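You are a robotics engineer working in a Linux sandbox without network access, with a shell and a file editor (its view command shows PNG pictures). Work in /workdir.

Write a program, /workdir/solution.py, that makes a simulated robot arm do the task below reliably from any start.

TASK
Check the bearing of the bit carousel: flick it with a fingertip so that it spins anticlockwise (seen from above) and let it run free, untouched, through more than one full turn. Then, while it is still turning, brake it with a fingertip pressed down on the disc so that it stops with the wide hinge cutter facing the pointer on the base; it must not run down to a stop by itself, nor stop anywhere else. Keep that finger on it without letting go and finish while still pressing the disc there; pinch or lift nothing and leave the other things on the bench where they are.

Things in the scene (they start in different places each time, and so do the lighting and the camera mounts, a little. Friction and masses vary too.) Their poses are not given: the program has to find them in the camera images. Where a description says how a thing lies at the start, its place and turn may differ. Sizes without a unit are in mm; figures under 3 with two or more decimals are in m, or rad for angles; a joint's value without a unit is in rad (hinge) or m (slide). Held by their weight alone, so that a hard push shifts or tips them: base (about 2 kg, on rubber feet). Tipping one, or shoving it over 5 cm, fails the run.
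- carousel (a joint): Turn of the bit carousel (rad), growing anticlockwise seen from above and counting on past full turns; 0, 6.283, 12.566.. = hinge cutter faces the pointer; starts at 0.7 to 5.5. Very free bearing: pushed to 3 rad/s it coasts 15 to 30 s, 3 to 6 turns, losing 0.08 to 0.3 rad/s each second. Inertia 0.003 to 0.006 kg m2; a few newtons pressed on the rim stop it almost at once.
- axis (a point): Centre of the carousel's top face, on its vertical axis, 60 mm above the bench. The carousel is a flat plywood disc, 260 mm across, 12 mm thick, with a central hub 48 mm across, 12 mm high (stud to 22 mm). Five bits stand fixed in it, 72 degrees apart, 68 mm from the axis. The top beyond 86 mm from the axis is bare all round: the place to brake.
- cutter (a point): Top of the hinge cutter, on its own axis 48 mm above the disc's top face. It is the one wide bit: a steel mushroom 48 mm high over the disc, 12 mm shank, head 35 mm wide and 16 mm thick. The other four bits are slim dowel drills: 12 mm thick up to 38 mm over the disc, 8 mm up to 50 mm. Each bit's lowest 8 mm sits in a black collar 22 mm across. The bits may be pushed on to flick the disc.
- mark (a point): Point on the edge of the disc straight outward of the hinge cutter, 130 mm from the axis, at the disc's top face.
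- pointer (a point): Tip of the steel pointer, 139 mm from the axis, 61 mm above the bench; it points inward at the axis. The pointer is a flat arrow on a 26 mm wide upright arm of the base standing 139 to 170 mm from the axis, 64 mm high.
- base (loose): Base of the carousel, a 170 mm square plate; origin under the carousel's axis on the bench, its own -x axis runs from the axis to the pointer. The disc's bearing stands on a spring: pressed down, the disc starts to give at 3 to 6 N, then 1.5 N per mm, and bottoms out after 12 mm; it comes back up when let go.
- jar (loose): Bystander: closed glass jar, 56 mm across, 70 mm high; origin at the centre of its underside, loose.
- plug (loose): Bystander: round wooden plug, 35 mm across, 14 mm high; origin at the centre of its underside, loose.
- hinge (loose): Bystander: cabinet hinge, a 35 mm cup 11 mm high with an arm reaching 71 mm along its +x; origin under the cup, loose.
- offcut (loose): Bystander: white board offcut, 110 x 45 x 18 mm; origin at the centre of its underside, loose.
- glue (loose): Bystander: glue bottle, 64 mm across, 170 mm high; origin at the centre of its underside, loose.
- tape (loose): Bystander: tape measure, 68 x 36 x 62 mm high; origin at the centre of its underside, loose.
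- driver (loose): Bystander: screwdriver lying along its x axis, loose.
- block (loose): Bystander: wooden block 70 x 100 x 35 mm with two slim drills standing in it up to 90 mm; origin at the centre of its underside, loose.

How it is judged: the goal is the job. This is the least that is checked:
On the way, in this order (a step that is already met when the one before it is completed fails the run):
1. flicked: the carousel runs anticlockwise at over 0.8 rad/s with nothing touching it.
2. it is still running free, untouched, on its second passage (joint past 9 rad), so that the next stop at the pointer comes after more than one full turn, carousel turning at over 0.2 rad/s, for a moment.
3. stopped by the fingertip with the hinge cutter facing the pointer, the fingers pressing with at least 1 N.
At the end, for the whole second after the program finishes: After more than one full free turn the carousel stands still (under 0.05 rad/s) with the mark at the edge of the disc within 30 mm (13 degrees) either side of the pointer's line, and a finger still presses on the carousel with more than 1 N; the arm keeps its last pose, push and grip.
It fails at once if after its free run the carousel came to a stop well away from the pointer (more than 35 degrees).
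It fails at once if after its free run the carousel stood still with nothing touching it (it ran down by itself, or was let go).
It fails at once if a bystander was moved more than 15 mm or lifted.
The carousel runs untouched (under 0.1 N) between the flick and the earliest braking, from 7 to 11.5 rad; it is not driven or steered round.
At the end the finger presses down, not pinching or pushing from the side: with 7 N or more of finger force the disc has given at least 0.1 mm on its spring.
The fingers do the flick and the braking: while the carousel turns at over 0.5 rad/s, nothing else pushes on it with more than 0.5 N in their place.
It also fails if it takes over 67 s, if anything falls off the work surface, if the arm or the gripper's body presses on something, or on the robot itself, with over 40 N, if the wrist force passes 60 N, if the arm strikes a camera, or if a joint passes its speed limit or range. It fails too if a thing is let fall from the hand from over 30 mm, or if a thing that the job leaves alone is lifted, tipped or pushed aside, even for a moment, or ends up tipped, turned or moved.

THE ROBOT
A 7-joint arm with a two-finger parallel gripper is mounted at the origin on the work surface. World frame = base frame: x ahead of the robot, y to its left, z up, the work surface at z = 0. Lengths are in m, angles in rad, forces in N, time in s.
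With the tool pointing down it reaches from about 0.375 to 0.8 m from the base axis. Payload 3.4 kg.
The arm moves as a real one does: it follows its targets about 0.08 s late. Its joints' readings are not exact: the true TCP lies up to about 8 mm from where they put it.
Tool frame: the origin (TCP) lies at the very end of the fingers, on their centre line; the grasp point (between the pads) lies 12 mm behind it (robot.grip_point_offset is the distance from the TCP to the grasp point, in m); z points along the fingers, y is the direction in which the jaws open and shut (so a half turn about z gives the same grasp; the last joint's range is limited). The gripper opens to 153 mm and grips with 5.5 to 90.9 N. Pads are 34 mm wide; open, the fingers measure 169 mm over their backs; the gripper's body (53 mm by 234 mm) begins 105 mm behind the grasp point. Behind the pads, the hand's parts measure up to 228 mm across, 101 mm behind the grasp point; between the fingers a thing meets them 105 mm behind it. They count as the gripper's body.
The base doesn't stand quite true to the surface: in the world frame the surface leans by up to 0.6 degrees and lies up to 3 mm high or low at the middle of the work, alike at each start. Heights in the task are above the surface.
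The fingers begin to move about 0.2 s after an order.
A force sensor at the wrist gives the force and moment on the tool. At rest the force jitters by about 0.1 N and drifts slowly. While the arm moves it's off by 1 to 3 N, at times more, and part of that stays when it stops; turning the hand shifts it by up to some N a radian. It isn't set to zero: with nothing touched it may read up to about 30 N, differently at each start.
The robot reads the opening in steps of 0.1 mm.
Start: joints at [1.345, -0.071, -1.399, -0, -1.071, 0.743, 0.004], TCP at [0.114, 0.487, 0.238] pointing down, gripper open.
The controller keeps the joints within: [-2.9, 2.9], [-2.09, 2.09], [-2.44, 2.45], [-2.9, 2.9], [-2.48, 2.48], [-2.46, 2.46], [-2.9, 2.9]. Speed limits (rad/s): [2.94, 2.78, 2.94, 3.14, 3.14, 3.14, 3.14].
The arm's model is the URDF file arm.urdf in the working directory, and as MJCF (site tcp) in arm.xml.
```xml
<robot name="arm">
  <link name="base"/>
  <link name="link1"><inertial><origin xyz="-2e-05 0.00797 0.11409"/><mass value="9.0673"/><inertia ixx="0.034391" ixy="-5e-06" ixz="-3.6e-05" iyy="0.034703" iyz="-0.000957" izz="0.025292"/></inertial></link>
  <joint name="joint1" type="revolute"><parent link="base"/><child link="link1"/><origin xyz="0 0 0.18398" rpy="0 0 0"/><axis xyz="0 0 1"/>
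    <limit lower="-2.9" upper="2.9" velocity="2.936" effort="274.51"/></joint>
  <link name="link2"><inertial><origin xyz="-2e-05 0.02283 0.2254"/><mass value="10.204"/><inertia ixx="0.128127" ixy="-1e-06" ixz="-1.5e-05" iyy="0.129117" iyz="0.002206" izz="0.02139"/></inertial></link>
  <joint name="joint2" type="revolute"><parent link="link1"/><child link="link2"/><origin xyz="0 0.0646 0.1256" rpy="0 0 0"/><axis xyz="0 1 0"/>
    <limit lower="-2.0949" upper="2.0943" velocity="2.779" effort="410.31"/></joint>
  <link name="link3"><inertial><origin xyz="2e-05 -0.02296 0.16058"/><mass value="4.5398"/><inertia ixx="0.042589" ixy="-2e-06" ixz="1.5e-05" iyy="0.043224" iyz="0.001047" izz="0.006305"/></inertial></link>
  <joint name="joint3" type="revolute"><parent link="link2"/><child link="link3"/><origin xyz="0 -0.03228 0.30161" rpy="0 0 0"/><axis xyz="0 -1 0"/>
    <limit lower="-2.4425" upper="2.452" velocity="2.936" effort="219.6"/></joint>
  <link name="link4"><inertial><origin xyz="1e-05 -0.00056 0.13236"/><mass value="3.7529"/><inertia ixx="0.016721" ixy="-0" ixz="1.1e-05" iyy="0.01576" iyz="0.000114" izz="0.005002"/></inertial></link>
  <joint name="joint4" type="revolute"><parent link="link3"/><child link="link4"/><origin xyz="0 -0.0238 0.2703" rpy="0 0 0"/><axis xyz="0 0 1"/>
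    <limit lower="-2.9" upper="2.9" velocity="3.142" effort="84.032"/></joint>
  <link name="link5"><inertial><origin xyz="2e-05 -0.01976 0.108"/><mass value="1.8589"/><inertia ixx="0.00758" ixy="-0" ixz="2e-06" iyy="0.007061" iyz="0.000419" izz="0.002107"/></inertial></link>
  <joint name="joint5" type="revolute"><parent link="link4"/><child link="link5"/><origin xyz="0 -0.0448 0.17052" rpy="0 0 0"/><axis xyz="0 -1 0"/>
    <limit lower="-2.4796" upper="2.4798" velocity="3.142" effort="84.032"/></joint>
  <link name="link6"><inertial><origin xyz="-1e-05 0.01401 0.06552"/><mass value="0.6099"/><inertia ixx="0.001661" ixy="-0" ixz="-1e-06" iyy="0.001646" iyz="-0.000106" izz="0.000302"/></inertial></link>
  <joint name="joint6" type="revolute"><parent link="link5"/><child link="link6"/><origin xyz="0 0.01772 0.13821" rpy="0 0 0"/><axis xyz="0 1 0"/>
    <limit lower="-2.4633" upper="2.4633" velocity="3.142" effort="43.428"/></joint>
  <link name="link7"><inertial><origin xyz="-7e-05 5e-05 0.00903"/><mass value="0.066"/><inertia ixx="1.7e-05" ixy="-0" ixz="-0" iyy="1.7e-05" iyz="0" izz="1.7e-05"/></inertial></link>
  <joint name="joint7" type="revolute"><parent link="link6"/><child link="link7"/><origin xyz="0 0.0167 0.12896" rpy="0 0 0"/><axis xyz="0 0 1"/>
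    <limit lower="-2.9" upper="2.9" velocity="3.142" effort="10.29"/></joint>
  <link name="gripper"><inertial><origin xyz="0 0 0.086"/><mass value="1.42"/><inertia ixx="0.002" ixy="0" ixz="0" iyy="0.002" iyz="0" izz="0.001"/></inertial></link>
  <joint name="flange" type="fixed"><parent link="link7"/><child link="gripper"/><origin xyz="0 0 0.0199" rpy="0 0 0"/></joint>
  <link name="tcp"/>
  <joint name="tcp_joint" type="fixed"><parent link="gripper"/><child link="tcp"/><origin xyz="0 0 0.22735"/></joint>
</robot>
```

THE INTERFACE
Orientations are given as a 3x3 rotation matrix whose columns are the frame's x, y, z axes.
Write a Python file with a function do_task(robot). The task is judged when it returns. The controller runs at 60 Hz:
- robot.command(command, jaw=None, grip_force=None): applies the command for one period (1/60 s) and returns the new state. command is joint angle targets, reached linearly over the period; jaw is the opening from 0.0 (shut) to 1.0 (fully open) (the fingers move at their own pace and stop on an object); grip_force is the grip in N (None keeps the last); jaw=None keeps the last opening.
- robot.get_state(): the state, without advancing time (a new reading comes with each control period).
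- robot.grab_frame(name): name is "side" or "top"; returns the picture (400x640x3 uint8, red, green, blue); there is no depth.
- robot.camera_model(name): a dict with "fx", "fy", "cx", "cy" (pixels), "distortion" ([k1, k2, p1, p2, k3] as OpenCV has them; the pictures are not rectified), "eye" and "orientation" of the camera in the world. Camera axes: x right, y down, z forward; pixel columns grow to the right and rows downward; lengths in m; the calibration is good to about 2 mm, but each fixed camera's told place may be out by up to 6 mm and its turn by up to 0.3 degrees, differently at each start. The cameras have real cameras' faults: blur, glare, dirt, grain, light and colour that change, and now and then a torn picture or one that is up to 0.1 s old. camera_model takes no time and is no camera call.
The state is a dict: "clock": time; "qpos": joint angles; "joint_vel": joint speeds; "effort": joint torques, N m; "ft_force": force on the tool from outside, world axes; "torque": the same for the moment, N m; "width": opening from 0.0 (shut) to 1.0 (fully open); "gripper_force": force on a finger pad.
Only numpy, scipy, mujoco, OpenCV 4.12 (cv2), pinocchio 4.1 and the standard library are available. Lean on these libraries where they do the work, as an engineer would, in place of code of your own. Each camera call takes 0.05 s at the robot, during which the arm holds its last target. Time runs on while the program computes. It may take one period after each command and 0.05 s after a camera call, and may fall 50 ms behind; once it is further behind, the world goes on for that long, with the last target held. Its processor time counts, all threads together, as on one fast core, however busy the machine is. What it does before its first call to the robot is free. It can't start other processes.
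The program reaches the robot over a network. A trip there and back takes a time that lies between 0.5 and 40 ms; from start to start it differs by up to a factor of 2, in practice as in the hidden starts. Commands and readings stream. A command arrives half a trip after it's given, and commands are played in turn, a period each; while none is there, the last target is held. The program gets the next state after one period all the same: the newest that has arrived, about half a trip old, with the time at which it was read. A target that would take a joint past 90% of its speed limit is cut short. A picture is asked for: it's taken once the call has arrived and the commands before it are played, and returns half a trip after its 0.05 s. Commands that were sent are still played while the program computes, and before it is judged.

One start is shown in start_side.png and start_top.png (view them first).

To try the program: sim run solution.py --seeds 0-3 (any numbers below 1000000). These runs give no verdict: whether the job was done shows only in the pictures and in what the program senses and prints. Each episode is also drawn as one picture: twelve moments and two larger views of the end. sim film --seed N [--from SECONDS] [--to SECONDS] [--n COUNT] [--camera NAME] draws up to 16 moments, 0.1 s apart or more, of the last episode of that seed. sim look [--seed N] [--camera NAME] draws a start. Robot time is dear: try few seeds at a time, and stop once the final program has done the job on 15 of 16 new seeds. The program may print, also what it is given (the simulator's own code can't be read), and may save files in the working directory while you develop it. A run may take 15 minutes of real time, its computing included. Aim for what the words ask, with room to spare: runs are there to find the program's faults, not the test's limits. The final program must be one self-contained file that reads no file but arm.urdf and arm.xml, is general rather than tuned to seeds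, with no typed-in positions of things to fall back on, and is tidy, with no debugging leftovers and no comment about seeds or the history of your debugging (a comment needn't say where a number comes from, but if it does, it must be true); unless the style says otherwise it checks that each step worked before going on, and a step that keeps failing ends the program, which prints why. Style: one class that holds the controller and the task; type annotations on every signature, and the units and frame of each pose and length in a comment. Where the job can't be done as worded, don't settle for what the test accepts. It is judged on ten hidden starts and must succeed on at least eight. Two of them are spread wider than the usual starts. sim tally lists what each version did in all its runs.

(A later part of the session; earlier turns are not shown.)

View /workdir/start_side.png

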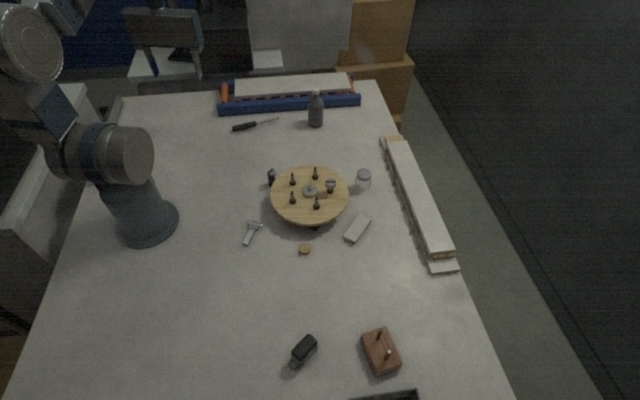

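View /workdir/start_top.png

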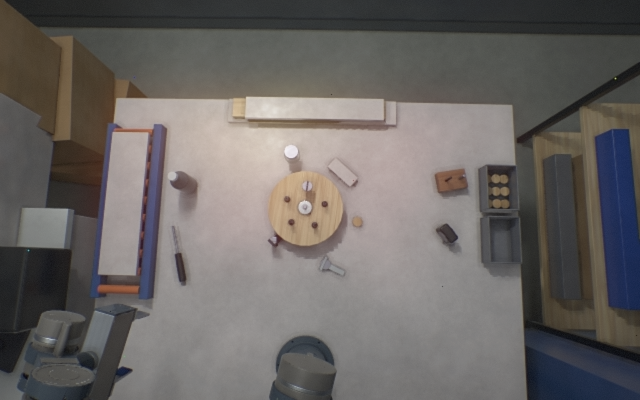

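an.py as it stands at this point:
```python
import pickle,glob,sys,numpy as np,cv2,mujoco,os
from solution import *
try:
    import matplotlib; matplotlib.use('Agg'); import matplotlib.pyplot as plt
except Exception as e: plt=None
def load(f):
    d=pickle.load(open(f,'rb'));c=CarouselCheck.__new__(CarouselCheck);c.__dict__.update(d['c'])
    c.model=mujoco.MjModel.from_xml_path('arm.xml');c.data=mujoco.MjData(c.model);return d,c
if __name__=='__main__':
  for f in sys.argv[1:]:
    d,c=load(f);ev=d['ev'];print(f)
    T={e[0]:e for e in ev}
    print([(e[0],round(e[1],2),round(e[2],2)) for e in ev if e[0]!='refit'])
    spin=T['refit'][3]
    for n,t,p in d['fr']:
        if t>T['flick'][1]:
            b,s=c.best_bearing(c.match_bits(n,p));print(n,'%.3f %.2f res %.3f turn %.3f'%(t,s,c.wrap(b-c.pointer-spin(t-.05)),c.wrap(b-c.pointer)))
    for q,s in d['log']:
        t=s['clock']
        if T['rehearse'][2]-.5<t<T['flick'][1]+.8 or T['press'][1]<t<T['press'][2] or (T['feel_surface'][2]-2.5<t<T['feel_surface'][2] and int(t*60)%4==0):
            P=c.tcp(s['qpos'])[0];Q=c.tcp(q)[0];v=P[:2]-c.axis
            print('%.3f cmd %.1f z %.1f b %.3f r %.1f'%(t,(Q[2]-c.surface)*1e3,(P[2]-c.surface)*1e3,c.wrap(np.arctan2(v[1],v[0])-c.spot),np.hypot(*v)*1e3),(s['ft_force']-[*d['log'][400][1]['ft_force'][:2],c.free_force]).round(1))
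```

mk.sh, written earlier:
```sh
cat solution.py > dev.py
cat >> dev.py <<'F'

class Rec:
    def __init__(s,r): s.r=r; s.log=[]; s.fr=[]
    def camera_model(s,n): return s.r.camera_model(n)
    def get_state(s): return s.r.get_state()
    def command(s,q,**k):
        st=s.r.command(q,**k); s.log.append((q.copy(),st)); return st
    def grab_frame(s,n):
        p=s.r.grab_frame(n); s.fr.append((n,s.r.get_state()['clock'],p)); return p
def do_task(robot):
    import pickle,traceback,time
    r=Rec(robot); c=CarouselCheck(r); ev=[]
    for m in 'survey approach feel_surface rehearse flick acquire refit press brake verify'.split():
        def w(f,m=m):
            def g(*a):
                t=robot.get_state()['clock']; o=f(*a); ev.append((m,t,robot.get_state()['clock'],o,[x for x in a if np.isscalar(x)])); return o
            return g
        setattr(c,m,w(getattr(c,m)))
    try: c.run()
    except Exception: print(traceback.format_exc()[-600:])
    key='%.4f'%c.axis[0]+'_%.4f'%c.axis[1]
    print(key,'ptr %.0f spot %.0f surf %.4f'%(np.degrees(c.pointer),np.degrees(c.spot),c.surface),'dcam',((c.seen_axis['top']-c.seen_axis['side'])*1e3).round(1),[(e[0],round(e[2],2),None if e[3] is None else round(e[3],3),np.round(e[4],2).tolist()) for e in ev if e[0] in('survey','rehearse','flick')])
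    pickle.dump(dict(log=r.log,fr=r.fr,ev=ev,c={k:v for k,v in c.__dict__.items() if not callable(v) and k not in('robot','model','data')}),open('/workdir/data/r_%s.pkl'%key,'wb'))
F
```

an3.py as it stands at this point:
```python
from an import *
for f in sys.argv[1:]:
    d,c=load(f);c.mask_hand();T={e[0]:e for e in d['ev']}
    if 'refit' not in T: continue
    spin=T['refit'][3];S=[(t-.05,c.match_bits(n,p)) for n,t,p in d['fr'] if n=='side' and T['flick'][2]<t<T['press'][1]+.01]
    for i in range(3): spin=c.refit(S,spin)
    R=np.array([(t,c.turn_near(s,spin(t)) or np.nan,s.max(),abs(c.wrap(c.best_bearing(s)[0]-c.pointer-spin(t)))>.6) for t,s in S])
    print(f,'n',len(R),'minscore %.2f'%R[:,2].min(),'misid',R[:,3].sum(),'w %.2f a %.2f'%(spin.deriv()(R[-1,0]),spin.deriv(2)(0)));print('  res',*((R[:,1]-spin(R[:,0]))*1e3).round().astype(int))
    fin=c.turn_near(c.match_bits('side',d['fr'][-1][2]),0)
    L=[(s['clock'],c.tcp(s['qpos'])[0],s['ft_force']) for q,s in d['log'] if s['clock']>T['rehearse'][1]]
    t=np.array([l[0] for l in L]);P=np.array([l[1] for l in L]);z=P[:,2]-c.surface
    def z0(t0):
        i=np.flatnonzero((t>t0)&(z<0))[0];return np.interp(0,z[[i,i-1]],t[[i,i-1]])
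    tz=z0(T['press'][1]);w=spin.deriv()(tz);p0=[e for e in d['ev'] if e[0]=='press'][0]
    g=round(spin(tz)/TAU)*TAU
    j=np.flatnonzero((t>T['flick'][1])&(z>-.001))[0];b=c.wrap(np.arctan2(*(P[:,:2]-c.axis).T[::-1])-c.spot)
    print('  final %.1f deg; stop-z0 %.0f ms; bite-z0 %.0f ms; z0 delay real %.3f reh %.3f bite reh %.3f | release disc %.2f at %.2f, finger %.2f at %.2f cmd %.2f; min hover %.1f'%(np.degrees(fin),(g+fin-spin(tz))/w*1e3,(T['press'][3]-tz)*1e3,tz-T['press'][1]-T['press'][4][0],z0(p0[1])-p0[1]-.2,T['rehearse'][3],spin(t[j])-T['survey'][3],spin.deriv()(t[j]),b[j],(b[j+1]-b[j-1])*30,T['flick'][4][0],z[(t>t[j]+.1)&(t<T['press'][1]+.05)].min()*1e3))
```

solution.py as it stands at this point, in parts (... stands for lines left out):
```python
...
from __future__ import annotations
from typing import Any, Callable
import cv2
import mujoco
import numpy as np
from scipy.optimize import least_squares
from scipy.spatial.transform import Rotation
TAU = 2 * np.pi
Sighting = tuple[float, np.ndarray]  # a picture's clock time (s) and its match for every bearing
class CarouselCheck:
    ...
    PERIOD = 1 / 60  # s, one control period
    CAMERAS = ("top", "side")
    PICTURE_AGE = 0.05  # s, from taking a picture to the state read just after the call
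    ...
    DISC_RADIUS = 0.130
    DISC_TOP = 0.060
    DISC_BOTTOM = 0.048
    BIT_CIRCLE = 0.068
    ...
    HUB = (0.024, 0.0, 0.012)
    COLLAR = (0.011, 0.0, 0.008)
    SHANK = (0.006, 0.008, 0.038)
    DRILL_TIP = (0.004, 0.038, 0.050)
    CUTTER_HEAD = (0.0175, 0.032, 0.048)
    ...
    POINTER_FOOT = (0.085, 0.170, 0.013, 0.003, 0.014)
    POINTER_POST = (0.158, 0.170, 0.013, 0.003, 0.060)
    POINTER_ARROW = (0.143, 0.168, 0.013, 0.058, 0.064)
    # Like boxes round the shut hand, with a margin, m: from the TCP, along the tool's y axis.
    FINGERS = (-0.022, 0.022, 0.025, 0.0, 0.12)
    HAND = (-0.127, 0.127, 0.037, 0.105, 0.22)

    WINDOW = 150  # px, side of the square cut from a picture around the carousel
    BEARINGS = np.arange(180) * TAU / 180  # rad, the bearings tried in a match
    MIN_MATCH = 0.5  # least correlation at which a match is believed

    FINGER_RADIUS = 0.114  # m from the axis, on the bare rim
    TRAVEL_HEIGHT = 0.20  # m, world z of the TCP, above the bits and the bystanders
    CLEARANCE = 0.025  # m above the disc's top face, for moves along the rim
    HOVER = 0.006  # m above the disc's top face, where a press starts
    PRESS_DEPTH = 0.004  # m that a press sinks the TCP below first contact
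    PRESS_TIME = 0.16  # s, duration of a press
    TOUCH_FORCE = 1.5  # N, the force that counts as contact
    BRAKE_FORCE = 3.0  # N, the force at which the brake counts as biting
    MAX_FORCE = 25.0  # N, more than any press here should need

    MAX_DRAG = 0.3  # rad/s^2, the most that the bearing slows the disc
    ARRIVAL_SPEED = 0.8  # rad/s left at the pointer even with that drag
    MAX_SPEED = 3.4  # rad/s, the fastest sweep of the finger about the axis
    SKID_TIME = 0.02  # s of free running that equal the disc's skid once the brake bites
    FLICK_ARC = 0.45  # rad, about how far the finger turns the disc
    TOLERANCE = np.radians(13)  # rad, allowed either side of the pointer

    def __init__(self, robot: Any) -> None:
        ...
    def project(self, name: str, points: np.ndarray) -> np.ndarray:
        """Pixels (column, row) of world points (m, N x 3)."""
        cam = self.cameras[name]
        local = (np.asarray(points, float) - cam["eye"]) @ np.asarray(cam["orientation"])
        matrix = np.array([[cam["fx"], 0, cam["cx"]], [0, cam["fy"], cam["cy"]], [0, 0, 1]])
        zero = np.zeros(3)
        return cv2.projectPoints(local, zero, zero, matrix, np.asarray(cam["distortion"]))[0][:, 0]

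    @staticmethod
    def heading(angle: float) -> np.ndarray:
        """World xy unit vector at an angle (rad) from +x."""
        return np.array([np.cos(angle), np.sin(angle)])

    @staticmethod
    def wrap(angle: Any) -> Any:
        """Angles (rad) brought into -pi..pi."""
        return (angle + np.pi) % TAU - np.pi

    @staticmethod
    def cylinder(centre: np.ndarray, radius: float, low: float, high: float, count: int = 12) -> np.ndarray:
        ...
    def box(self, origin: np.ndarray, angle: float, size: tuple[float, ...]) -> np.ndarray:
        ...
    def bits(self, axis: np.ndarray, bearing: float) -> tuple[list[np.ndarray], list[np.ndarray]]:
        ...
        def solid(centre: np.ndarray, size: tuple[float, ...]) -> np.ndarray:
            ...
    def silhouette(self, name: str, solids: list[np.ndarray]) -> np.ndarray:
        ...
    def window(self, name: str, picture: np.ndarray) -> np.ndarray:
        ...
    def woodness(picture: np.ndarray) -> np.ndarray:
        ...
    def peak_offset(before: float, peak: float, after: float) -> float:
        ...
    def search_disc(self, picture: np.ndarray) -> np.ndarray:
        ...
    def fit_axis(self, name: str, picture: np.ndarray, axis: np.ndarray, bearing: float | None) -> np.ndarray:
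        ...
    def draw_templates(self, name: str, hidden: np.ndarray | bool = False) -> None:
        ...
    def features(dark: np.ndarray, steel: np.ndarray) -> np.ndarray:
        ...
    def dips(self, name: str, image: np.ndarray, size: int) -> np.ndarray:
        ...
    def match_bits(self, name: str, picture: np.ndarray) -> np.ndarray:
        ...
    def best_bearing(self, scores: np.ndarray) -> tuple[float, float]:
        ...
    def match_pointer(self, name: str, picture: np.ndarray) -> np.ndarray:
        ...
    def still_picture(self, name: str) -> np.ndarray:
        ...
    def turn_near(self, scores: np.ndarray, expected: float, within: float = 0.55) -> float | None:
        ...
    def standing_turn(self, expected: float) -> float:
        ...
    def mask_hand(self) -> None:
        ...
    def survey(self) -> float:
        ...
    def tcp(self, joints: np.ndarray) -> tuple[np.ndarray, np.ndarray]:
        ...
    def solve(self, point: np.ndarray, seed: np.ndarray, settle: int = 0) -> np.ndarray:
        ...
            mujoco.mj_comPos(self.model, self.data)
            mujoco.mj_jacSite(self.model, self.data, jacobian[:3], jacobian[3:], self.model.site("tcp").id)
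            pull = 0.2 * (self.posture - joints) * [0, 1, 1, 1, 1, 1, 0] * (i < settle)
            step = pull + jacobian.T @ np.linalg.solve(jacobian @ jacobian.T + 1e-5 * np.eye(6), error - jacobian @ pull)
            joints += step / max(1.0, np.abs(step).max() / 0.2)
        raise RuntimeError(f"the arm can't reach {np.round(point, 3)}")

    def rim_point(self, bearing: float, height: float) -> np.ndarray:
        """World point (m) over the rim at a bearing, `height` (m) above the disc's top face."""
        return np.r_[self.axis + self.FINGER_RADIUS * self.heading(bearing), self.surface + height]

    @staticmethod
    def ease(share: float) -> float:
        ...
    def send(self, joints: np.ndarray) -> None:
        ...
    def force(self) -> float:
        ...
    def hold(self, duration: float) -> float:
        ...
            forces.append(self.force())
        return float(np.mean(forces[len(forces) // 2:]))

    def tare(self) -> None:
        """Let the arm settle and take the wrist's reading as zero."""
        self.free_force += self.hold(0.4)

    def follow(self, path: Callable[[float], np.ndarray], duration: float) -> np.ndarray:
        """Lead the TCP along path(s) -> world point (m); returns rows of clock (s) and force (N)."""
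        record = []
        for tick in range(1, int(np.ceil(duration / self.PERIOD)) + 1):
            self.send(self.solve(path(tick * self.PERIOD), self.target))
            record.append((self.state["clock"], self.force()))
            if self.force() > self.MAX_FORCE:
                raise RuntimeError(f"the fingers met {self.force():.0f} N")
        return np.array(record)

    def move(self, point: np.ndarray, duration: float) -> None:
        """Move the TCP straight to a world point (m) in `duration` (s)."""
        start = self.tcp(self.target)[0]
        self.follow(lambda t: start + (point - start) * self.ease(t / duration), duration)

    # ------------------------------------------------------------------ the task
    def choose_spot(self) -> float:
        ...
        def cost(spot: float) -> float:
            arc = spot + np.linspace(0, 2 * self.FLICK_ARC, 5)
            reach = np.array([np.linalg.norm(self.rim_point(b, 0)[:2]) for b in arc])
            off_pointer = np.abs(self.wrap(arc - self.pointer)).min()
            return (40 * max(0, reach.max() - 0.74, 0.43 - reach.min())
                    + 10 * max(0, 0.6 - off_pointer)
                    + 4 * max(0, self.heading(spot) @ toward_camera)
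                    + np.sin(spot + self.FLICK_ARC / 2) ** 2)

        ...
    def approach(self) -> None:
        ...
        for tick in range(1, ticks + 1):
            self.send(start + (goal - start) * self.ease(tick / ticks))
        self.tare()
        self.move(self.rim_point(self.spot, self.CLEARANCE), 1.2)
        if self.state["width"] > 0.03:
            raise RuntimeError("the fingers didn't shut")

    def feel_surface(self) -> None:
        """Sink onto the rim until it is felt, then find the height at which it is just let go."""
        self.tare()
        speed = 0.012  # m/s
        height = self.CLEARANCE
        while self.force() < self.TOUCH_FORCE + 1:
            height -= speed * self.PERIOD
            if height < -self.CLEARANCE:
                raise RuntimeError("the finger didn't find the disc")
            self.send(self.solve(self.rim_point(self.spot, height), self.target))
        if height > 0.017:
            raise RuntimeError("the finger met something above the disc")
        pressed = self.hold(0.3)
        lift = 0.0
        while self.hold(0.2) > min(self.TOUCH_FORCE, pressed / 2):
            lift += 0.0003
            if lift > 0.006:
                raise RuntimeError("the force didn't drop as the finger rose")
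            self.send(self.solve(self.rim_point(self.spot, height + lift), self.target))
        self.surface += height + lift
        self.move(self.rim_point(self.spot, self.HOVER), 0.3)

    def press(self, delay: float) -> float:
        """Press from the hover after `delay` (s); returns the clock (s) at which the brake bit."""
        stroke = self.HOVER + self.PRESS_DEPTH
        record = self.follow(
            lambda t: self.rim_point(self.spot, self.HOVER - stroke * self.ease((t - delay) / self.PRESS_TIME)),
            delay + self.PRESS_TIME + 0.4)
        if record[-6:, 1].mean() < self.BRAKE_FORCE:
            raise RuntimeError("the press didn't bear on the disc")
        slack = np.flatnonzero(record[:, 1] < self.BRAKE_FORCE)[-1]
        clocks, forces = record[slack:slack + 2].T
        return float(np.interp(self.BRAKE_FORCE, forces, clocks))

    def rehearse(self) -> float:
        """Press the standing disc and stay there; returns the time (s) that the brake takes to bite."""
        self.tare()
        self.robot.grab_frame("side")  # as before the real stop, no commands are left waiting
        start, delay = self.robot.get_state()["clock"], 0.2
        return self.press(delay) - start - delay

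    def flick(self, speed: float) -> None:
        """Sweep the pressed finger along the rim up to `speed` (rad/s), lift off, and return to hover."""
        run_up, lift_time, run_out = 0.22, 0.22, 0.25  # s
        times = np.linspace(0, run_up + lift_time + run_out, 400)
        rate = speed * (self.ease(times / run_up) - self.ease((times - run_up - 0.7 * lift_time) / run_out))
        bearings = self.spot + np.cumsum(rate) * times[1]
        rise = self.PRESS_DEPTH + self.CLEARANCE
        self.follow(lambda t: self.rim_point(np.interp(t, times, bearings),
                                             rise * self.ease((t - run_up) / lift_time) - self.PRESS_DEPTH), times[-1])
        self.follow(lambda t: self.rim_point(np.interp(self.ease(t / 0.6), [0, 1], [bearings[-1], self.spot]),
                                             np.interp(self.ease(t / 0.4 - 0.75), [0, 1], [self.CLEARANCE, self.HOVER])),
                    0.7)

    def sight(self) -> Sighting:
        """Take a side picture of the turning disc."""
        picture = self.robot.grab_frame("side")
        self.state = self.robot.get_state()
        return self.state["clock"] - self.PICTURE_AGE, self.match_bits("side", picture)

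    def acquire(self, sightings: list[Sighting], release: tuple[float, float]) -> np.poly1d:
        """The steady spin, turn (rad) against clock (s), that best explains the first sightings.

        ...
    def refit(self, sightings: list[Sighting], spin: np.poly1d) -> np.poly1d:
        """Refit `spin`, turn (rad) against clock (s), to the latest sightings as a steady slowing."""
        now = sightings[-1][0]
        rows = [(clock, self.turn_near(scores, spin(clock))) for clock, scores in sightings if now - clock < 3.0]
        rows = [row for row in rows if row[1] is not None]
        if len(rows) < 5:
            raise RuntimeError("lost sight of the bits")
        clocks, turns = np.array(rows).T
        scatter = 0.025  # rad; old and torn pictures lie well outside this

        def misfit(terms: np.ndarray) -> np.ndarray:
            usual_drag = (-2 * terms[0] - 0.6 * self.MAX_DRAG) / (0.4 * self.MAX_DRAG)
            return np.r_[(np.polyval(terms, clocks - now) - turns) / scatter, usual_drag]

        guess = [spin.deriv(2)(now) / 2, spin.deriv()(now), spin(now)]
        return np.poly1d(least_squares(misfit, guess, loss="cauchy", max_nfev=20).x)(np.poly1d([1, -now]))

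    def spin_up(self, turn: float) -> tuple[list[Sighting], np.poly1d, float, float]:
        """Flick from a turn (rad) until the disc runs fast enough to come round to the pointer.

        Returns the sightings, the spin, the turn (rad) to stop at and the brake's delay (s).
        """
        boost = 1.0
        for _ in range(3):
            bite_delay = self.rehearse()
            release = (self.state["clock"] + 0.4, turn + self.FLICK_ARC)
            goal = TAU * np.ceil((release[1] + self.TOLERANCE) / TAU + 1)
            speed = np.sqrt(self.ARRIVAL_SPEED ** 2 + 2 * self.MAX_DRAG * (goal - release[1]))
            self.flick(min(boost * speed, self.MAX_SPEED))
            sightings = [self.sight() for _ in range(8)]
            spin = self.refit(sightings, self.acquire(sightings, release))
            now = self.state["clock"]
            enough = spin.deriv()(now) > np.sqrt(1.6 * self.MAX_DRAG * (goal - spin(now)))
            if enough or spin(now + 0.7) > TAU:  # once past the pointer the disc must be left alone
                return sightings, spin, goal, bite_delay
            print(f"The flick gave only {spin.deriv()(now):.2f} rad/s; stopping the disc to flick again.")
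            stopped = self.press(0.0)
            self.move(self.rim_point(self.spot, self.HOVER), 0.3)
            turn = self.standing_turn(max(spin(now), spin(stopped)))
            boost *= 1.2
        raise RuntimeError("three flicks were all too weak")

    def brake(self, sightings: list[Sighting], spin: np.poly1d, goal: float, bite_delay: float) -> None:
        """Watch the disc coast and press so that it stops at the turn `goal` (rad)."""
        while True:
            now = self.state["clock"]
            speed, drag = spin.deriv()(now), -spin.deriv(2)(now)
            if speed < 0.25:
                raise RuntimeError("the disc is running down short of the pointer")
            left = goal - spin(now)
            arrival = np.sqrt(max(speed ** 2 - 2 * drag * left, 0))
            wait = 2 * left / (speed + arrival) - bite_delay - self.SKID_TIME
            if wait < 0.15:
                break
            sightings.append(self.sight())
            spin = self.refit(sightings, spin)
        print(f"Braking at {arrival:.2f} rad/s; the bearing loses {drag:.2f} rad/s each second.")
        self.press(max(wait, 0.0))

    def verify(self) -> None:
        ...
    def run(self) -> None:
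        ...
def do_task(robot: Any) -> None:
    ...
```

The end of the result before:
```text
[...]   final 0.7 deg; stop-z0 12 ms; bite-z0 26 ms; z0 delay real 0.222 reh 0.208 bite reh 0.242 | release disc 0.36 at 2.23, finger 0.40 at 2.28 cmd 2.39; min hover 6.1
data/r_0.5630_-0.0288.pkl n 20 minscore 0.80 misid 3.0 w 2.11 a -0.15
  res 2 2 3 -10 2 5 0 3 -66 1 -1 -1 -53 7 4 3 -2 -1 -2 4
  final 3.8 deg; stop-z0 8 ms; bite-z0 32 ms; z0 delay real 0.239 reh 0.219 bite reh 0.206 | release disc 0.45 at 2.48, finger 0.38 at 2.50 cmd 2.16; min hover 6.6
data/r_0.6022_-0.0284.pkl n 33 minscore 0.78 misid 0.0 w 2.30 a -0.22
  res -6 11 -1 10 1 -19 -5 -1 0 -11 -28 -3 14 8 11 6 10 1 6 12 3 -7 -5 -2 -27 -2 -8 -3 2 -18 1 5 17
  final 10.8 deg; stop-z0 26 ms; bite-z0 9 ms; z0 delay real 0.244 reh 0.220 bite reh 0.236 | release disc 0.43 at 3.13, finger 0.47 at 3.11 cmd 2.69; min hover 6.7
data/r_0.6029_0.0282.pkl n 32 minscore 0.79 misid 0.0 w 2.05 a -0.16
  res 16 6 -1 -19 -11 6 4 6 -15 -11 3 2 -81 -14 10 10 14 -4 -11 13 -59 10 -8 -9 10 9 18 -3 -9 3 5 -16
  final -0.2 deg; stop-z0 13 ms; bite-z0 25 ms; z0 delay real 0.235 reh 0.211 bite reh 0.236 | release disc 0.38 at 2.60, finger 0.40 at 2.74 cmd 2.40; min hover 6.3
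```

```bash
cd /workdir; python3 - <<'E'
s=open('solution.py').read()
def rep(a,b):
    global s
    assert s.count(a)==1,(a,s.count(a)); s=s.replace(a,b)
def span(a,b,t):
    global s
    i=s.index(a);j=s.index(b,i);s=s[:i]+t+s[j:]
rep("MIN_MATCH = 0.5 ","MIN_MATCH = 0.45 ")
rep("FINGER_RADIUS = 0.114","FINGER_RADIUS = 0.116")
rep("TRAVEL_HEIGHT = 0.20","TRAVEL_HEIGHT = 0.24")
rep("ARRIVAL_SPEED = 0.8","ARRIVAL_SPEED = 1.0")
rep('''    TOUCH_FORCE = 1.5  # N, the force that counts as contact
    BRAKE_FORCE = 3.0  # N, the force at which the brake counts as biting
''','''    FIRM_FORCE = 3.0  # N, the force that counts as pressing
''')
span("    SKID_TIME","    FLICK_ARC","    STOP_LAG = 0.033  # s by which the disc's stop trails the rehearsed touchdown\n")
span("    def follow(","    def move(",'''    def follow(self, path: Callable[[float], np.ndarray], duration: float) -> np.ndarray:
        """Lead the TCP along path(s) -> world point (m); returns rows of clock (s) and its world z (m)."""
        record = []
        for tick in range(1, int(np.ceil(duration / self.PERIOD)) + 1):
            self.send(self.solve(path(tick * self.PERIOD), self.target))
            record.append((self.state["clock"], self.tcp(self.state["qpos"])[0][2]))
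            if self.force() > self.MAX_FORCE:
                raise RuntimeError(f"the fingers met {self.force():.0f} N")
        return np.array(record)

''')
span("    def rim_point(","    @staticmethod",'''    def rim_point(self, bearing: float, height: float, outward: float = 0.0) -> np.ndarray:
        """World point (m) at a bearing, `height` (m) above the disc and `outward` (m) of the finger's circle."""
        return np.r_[self.axis + (self.FINGER_RADIUS + outward) * self.heading(bearing), self.surface + height]

''')
span("    def feel_surface(","    def sight(",'''    def feel_surface(self) -> None:
        """Sink onto the rim until it is felt, then rise to the height at which the force falls away."""
        self.tare()
        speed = 0.012  # m/s
        height = self.CLEARANCE
        while self.force() < self.FIRM_FORCE or self.hold(0.3) < self.FIRM_FORCE:
            height -= speed * self.PERIOD
            if height < -self.CLEARANCE:
                raise RuntimeError("the finger didn't find the disc")
            self.send(self.solve(self.rim_point(self.spot, height), self.target))
        if height > 0.017:
            raise RuntimeError("the finger met something above the disc")
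        pressed = self.hold(0.2)
        for lift in np.arange(1, 20) * 0.0003:  # m
            self.send(self.solve(self.rim_point(self.spot, height + lift), self.target))
            if self.hold(0.2) < pressed / 2:
                break
        else:
            raise RuntimeError("the force didn't drop as the finger rose")
        self.surface += height + lift
        self.move(self.rim_point(self.spot, self.HOVER), 0.3)

    def press(self, delay: float) -> float:
        """Press from the hover after `delay` (s) and stay down; returns the clock (s) of touchdown."""
        stroke = self.HOVER + self.PRESS_DEPTH
        clocks, heights = self.follow(
            lambda t: self.rim_point(self.spot, self.HOVER - stroke * self.ease((t - delay) / self.PRESS_TIME)),
            delay + self.PRESS_TIME + 0.3).T
        if self.hold(0.1) < self.FIRM_FORCE or heights[-1] > self.surface:
            raise RuntimeError("the press didn't bear on the disc")
        down = int(np.argmax(heights <= self.surface))
        return float(np.interp(self.surface, heights[[down, down - 1]], clocks[[down, down - 1]]))

    def rehearse(self) -> float:
        """Press the standing disc; returns the time (s) from ordering a press to its touchdown."""
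        self.tare()
        self.robot.grab_frame("side")  # as before the real stop, no commands are left waiting
        start, delay = self.robot.get_state()["clock"], 0.2
        return self.press(delay) - start - delay

    def flick(self, speed: float) -> None:
        """Sweep the pressed finger along the rim up to `speed` (rad/s), lift off, and return to the hover."""
        run_up, lift_time, run_out, way_back = 0.22, 0.22, 0.25, 0.7  # s
        times = np.linspace(0, run_up + lift_time + run_out, 400)
        rate = speed * (self.ease(times / run_up) - self.ease((times - run_up - 0.7 * lift_time) / run_out))
        arcs = np.cumsum(rate) * times[1]

        def point(arc: float, height: float) -> np.ndarray:
            """World point (m) `arc` (rad) past the spot; it flares out so the pads' corners clear the cutter."""
            return self.rim_point(self.spot + arc, height, 0.025 * max(0.0, arc - self.FLICK_ARC))

        rise, drop = self.CLEARANCE + self.PRESS_DEPTH, self.CLEARANCE - self.HOVER
        self.follow(lambda t: point(np.interp(t, times, arcs),
                                    rise * self.ease((t - run_up) / lift_time) - self.PRESS_DEPTH), times[-1])
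        self.follow(lambda t: point(arcs[-1] * (1 - self.ease(t / (0.85 * way_back))),
                                    self.CLEARANCE - drop * self.ease((t / way_back - 0.4) / 0.6)), way_back)

''')
rep('''        now = sightings[-1][0]
''','''        now = sightings[-1][0]
        pitches = np.arange(-2, 3) * TAU / 5  # all the sightings vote on which bit is the cutter
        votes = sum(np.interp(spin(clock) + self.pointer + pitches, self.BEARINGS, scores, period=TAU)
                    for clock, scores in sightings)
        spin = spin + pitches[np.argmax(votes)]
''')
rep("scatter = 0.025","scatter = 0.02")
rep("self.SKID_TIME","self.STOP_LAG")
s=s.replace("self.BRAKE_FORCE","self.FIRM_FORCE").replace("bite_delay","press_delay").replace("the brake's delay (s)","a press's delay (s)")
open('solution.py','w').write(s)
E
cat > kin.py <<'E'
from an import *
import itertools,time
d=pickle.load(open('data/p0_1021.pkl','rb'))
class R:
    def __init__(s): s.Q=[d['s']['qpos']]
    def camera_model(s,n): return d['cam'][n]
    def get_state(s): return dict(d['s'],qpos=s.Q[-1],width=0)
    def command(s,q,**k): s.Q.append(q); return s.get_state()
W=[]
for x,y,p in itertools.product((.46,.53,.6,.68),(-.27,0,.27),range(0,360,30)):
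    r=R();c=CarouselCheck(r);c.axis=np.array([x,y]);c.pointer=np.radians(p)
    try: c.approach();n=len(r.Q);c.move(c.rim_point(c.spot,-.004),1);c.flick(3.0)
    except Exception as e: print(x,y,p,e);continue
    Q=np.array(r.Q);v=(np.abs(np.diff(Q,axis=0))*60/[2.94,2.78,2.94,3.14,3.14,3.14,3.14]).max()
    W.append((x,y,p,np.degrees(c.spot),v,min(c.tcp(q)[0][2] for q in Q[:n-75]),np.abs(Q[:,6]).max(),np.linalg.norm(c.rim_point(c.spot,0)[:2])))
W=np.array(W);print(W.min(0).round(2),W.max(0).round(2));print(W[:,3].reshape(-1,12).round())
for f in glob.glob('data/r_*'):
    d,c=load(f);c.mask_hand();T={e[0]:e for e in d['ev']};sp=T['refit'][3]
    t0=time.process_time();S=[(t-.05,c.match_bits(n,p)) for n,t,p in d['fr'] if n=='side' and T['flick'][2]<t<T['press'][1]+.01];t1=time.process_time();c.refit(S,sp);print('cpu',(t1-t0)/len(S),time.process_time()-t1)
    V=np.array([np.interp(sp(t)+c.pointer+np.arange(5)*TAU/5,c.BEARINGS,s,period=TAU) for t,s in S])
    print([round(min((lambda v:v[0]-v[1:].max())(V[i:i+n].mean(0)) for i in range(len(V)-n+1)),3) for n in (8,14)])
E
python3 kin.py
```

```text
[ 0.46 -0.27  0.    6.    0.25  0.24  0.09  0.42] [6.80e-01 2.70e-01 3.30e+02 3.58e+02 5.00e-01 2.40e-01 1.72e+00 7.70e-01]
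[[174. 174. 174. 174. 174. 356. 356. 356. 356. 174. 174. 174.]
 [ 36.  64. 334. 358. 358. 358. 358. 358. 358. 358. 358.   6.]
 [134. 134. 134. 358. 358. 358. 358. 358. 358. 358. 358.   6.]
 [168. 168. 168. 168. 168. 350. 350. 350. 350. 168. 168. 168.]
 [ 36. 162. 162. 354. 354. 354. 354. 354. 354. 354. 354.   6.]
 [168. 168. 168. 168. 168. 354. 354. 354. 354. 168. 168. 168.]
 [160. 160. 160. 160. 160.  24.  24.  24. 154. 160. 160. 160.]
 [166. 166. 166. 348. 348. 348. 348. 348. 348. 348. 348. 166.]
 [168. 168. 168. 168. 168. 184.  94. 124. 154. 168. 168. 168.]
 [152. 152. 152. 152. 154.  64.  94. 124. 152. 152. 152. 152.]
 [160. 160. 160. 160. 160.  64.  94. 124. 154. 160. 160. 160.]
 [166. 166. 166. 166. 166. 184.  94. 124. 154. 166. 166. 166.]]
cpu 0.015152903281249963 0.05675983300000098
[np.float64(0.071), np.float64(0.096)]
cpu 0.015041836285714285 0.031464108000001545
[np.float64(0.023), np.float64(0.074)]
cpu 0.014205604550000039 0.01337262299999864
[np.float64(0.017), np.float64(0.052)]
cpu 0.013850085242424263 0.026664240999998867
[np.float64(0.055), np.float64(0.072)]
```

```bash
cd /workdir; python3 - <<'E'
s=open('solution.py').read()
def rep(a,b):
    global s
    assert s.count(a)==1,(a,s.count(a)); s=s.replace(a,b)
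def span(a,b,t):
    global s
    i=s.index(a);j=s.index(b,i);s=s[:i]+t+s[j:]
rep("reach.max() - 0.74","reach.max() - 0.78")
rep('''    def press(self, delay: float) -> float:
        """Press from the hover after `delay` (s) and stay down; returns the clock (s) of touchdown."""
''','''    def press(self, start: float) -> float:
        """Press from the hover at clock `start` (s) and stay down; returns the clock (s) of touchdown."""
        while self.state["clock"] < start - self.PERIOD:
            self.send(self.target)
        delay = max(start - self.state["clock"], 0.0)
''')
span('''        self.robot.grab_frame("side")  # as''',"    def flick",'''        self.sight()  # as before the real stop, no commands are left waiting
        start = self.state["clock"] + 0.15
        return self.press(start) - start

''')
rep("stopped = self.press(0.0)","stopped = self.press(now)")
rep("self.press(max(wait, 0.0))","self.press(now + wait)")
rep("if wait < 0.15","if wait < 0.2")
span("        now = sightings[-1][0]\n","        scatter =",'''        clocks, scores = map(np.array, zip(*sightings))
        now, expected = clocks[-1], spin(clocks)
        pitches = np.arange(-2, 3) * TAU / 5  # all the sightings vote on which bit is the cutter
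        columns = np.round((expected[:, None] + self.pointer + pitches) / self.BEARINGS[1]).astype(int)
        votes = np.take_along_axis(scores, columns % len(self.BEARINGS), axis=1).sum(axis=0)
        shift = pitches[np.argmax(votes)]
        rows = [(clocks[i], self.turn_near(scores[i], expected[i] + shift)) for i in np.flatnonzero(clocks > now - 3.0)]
        rows = [row for row in rows if row[1] is not None]
        if len(rows) < 5:
            raise RuntimeError("lost sight of the bits")
        clocks, turns = np.array(rows).T
''')
rep("spin(now)]\n        return np.poly1d(least_squares(misfit, guess, loss=\"cauchy\", max_nfev=20).x)(np.poly1d([1, -now]))",
"spin(now) + shift]\n        terms = least_squares(misfit, guess, loss=\"cauchy\", ftol=1e-3, max_nfev=12).x\n        return np.poly1d(terms)(np.poly1d([1, -now]))")
open('solution.py','w').write(s)
E
python3 kin.py; mv data/r_* old/; sed -i "s/tz-T\['press'\]\[1\]-T\['press'\]\[4\]\[0\]/tz-T['press'][4][0]/; s/z0(p0\[1\])-p0\[1\]-.2/z0(p0[1])-p0[4][0]/" an3.py; sh mk.sh;  sim run dev.py --seeds 3,5,7,8 | grep -v drawn; python3 an3.py data/r_*
```

```text
[ 0.46 -0.27  0.    6.    0.25  0.24  0.32  0.42] [6.80e-01 2.70e-01 3.30e+02 3.58e+02 5.00e-01 2.40e-01 1.72e+00 7.80e-01]
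[[174. 174. 174. 174. 174. 356. 356. 356. 356. 174. 174. 174.]
 [ 36.  64. 334. 358. 358. 358. 358. 358. 358. 358. 358.   6.]
 [134. 134. 134. 358. 358. 358. 358. 358. 358. 358. 358.   6.]
 [168. 168. 168. 168. 168. 350. 350. 350. 350. 168. 168. 168.]
 [ 36. 162. 162. 354. 354. 354. 354. 354. 354. 354. 354.   6.]
 [168. 168. 168. 168. 168. 354. 354. 354. 354. 168. 168. 168.]
 [160. 160. 160. 348. 348. 348. 348. 348. 348. 348. 348. 160.]
 [166. 166. 166. 348. 348. 348. 348. 348. 348. 348. 348. 166.]
 [168. 168. 168. 168. 168. 352. 352. 352. 352. 168. 168. 168.]
 [152. 152. 152. 152. 154.  48.  48. 124. 152. 152. 152. 152.]
 [160. 160. 160. 160. 160.  32.  32. 124. 154. 160. 160. 160.]
 [166. 166. 166. 166. 166. 184.  94. 124. 154. 166. 166. 166.]]
cpu 0.015615301156250094 0.039419894999998206
[np.float64(0.071), np.float64(0.096)]
cpu 0.014368447833333369 0.017314822999999535
[np.float64(0.023), np.float64(0.074)]
cpu 0.01612564180000007 0.0038787179999992816
[np.float64(0.017), np.float64(0.052)]
cpu 0.014602170969696909 0.016134236999999274
[np.float64(0.055), np.float64(0.072)]
seed 3: ran (19.51 s, 1.25 s of it while the program computed)
  peaks (forces smoothed over 0.04 s; joint_speed as a share of its limit): {'wrist_N': 8.86, 'joint_speed': 0.3}
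  printed:
    Braking at 2.31 rad/s; the bearing loses 0.24 rad/s each second.
    Done: the cutter stands +2.3 degrees from the pointer, pressed with 7.0 N.
    0.6020_-0.0285 ptr 196 spot 348 surf 0.0624 dcam [-2.3 -0.5] [('survey', 1.93, 1.136, []), ('rehearse', 12.45, 0.219, []), ('flick', 13.85, None, [2.75])]
seed 5: ran (18.99 s, 1.21 s of it while the program computed)
  peaks (forces smoothed over 0.04 s; joint_speed as a share of its limit): {'wrist_N': 8.87, 'joint_speed': 0.3}
  printed:
    Braking at 2.38 rad/s; the bearing loses 0.19 rad/s each second.
    Done: the cutter stands -1.4 degrees from the pointer, pressed with 6.7 N.
    0.6049_0.0173 ptr 141 spot 348 surf 0.0627 dcam [ 0.4 -1.3] [('survey', 1.77, 0.942, []), ('rehearse', 12.0, 0.211, []), ('flick', 13.4, None, [2.78])]
seed 7: ran (19.17 s, 1.24 s of it while the program computed)
  peaks (forces smoothed over 0.04 s; joint_speed as a share of its limit): {'wrist_N': 7.55, 'joint_speed': 0.26}
  printed:
    Braking at 2.26 rad/s; the bearing loses 0.15 rad/s each second.
    Done: the cutter stands +0.1 degrees from the pointer, pressed with 6.0 N.
    0.5842_0.1857 ptr 130 spot 168 surf 0.0618 dcam [ 2.6 -1.9] [('survey', 1.96, 2.144, []), ('rehearse', 12.11, 0.225, []), ('flick', 13.51, None, [2.64])]
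seed 8: ran (18.55 s, 1.29 s of it while the program computed)
  peaks (forces smoothed over 0.04 s; joint_speed as a share of its limit): {'wrist_N': 9.14, 'joint_speed': 0.29}
  printed:
    Braking at 2.11 rad/s; the bearing loses 0.17 rad/s each second.
    Done: the cutter stands -1.1 degrees from the pointer, pressed with 7.1 N.
    0.5417_0.1196 ptr 233 spot 354 surf 0.0624 dcam [0.9 6.5] [('survey', 1.98, 4.869, []), ('rehearse', 12.4, 0.219, []), ('flick', 13.8, None, [2.31])]
4 run
data/r_0.5417_0.1196.pkl n 19 minscore 0.79 misid 1.0 w 2.19 a -0.17
  res 0 -15 4 5 3 1 0 4 0 -3 -4 5 -15 2 -2 5 -1 -3 5
  final -1.1 deg; stop-z0 2 ms; bite-z0 0 ms; z0 delay real 0.241 reh 0.219 bite reh 0.219 | release disc 0.47 at 2.64, finger 0.41 at 2.64 cmd 2.31; min hover 6.8
data/r_0.5842_0.1857.pkl n 28 minscore 0.78 misid 2.0 w 2.32 a -0.15
  res -7 10 4 -191 -11 -15 16 10 11 -14 -9 6 8 -187 -121 -12 2 8 4 -11 -11 8 7 8 -14 -16 6 4
  final 0.1 deg; stop-z0 9 ms; bite-z0 0 ms; z0 delay real 0.250 reh 0.225 bite reh 0.225 | release disc 0.46 at 2.84, finger 0.45 at 2.80 cmd 2.64; min hover 7.1
data/r_0.6020_-0.0285.pkl n 30 minscore 0.81 misid 0.0 w 2.42 a -0.24
  res -9 6 9 5 8 -29 -5 -4 -9 -8 -26 10 9 -109 5 5 4 8 12 0 -5 -4 -3 -8 -13 0 11 9 5 -14
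  final 2.3 deg; stop-z0 27 ms; bite-z0 0 ms; z0 delay real 0.244 reh 0.219 bite reh 0.219 | release disc 0.43 at 3.26, finger 0.49 at 3.22 cmd 2.75; min hover 6.8
data/r_0.6049_0.0173.pkl n 35 minscore 0.84 misid 2.0 w 2.47 a -0.19
  res 23 12 -13 -21 8 -208 17 -12 -16 -2 6 -131 -12 7 1 0 -22 -10 16 -67 -3 -5 16 21 18 -1 13 8 5 -12 -15 0 2 -5 -129
  final -1.5 deg; stop-z0 -2 ms; bite-z0 0 ms; z0 delay real 0.235 reh 0.211 bite reh 0.211 | release disc 0.52 at 3.14, finger 0.47 at 3.21 cmd 2.78; min hover 6.1
```

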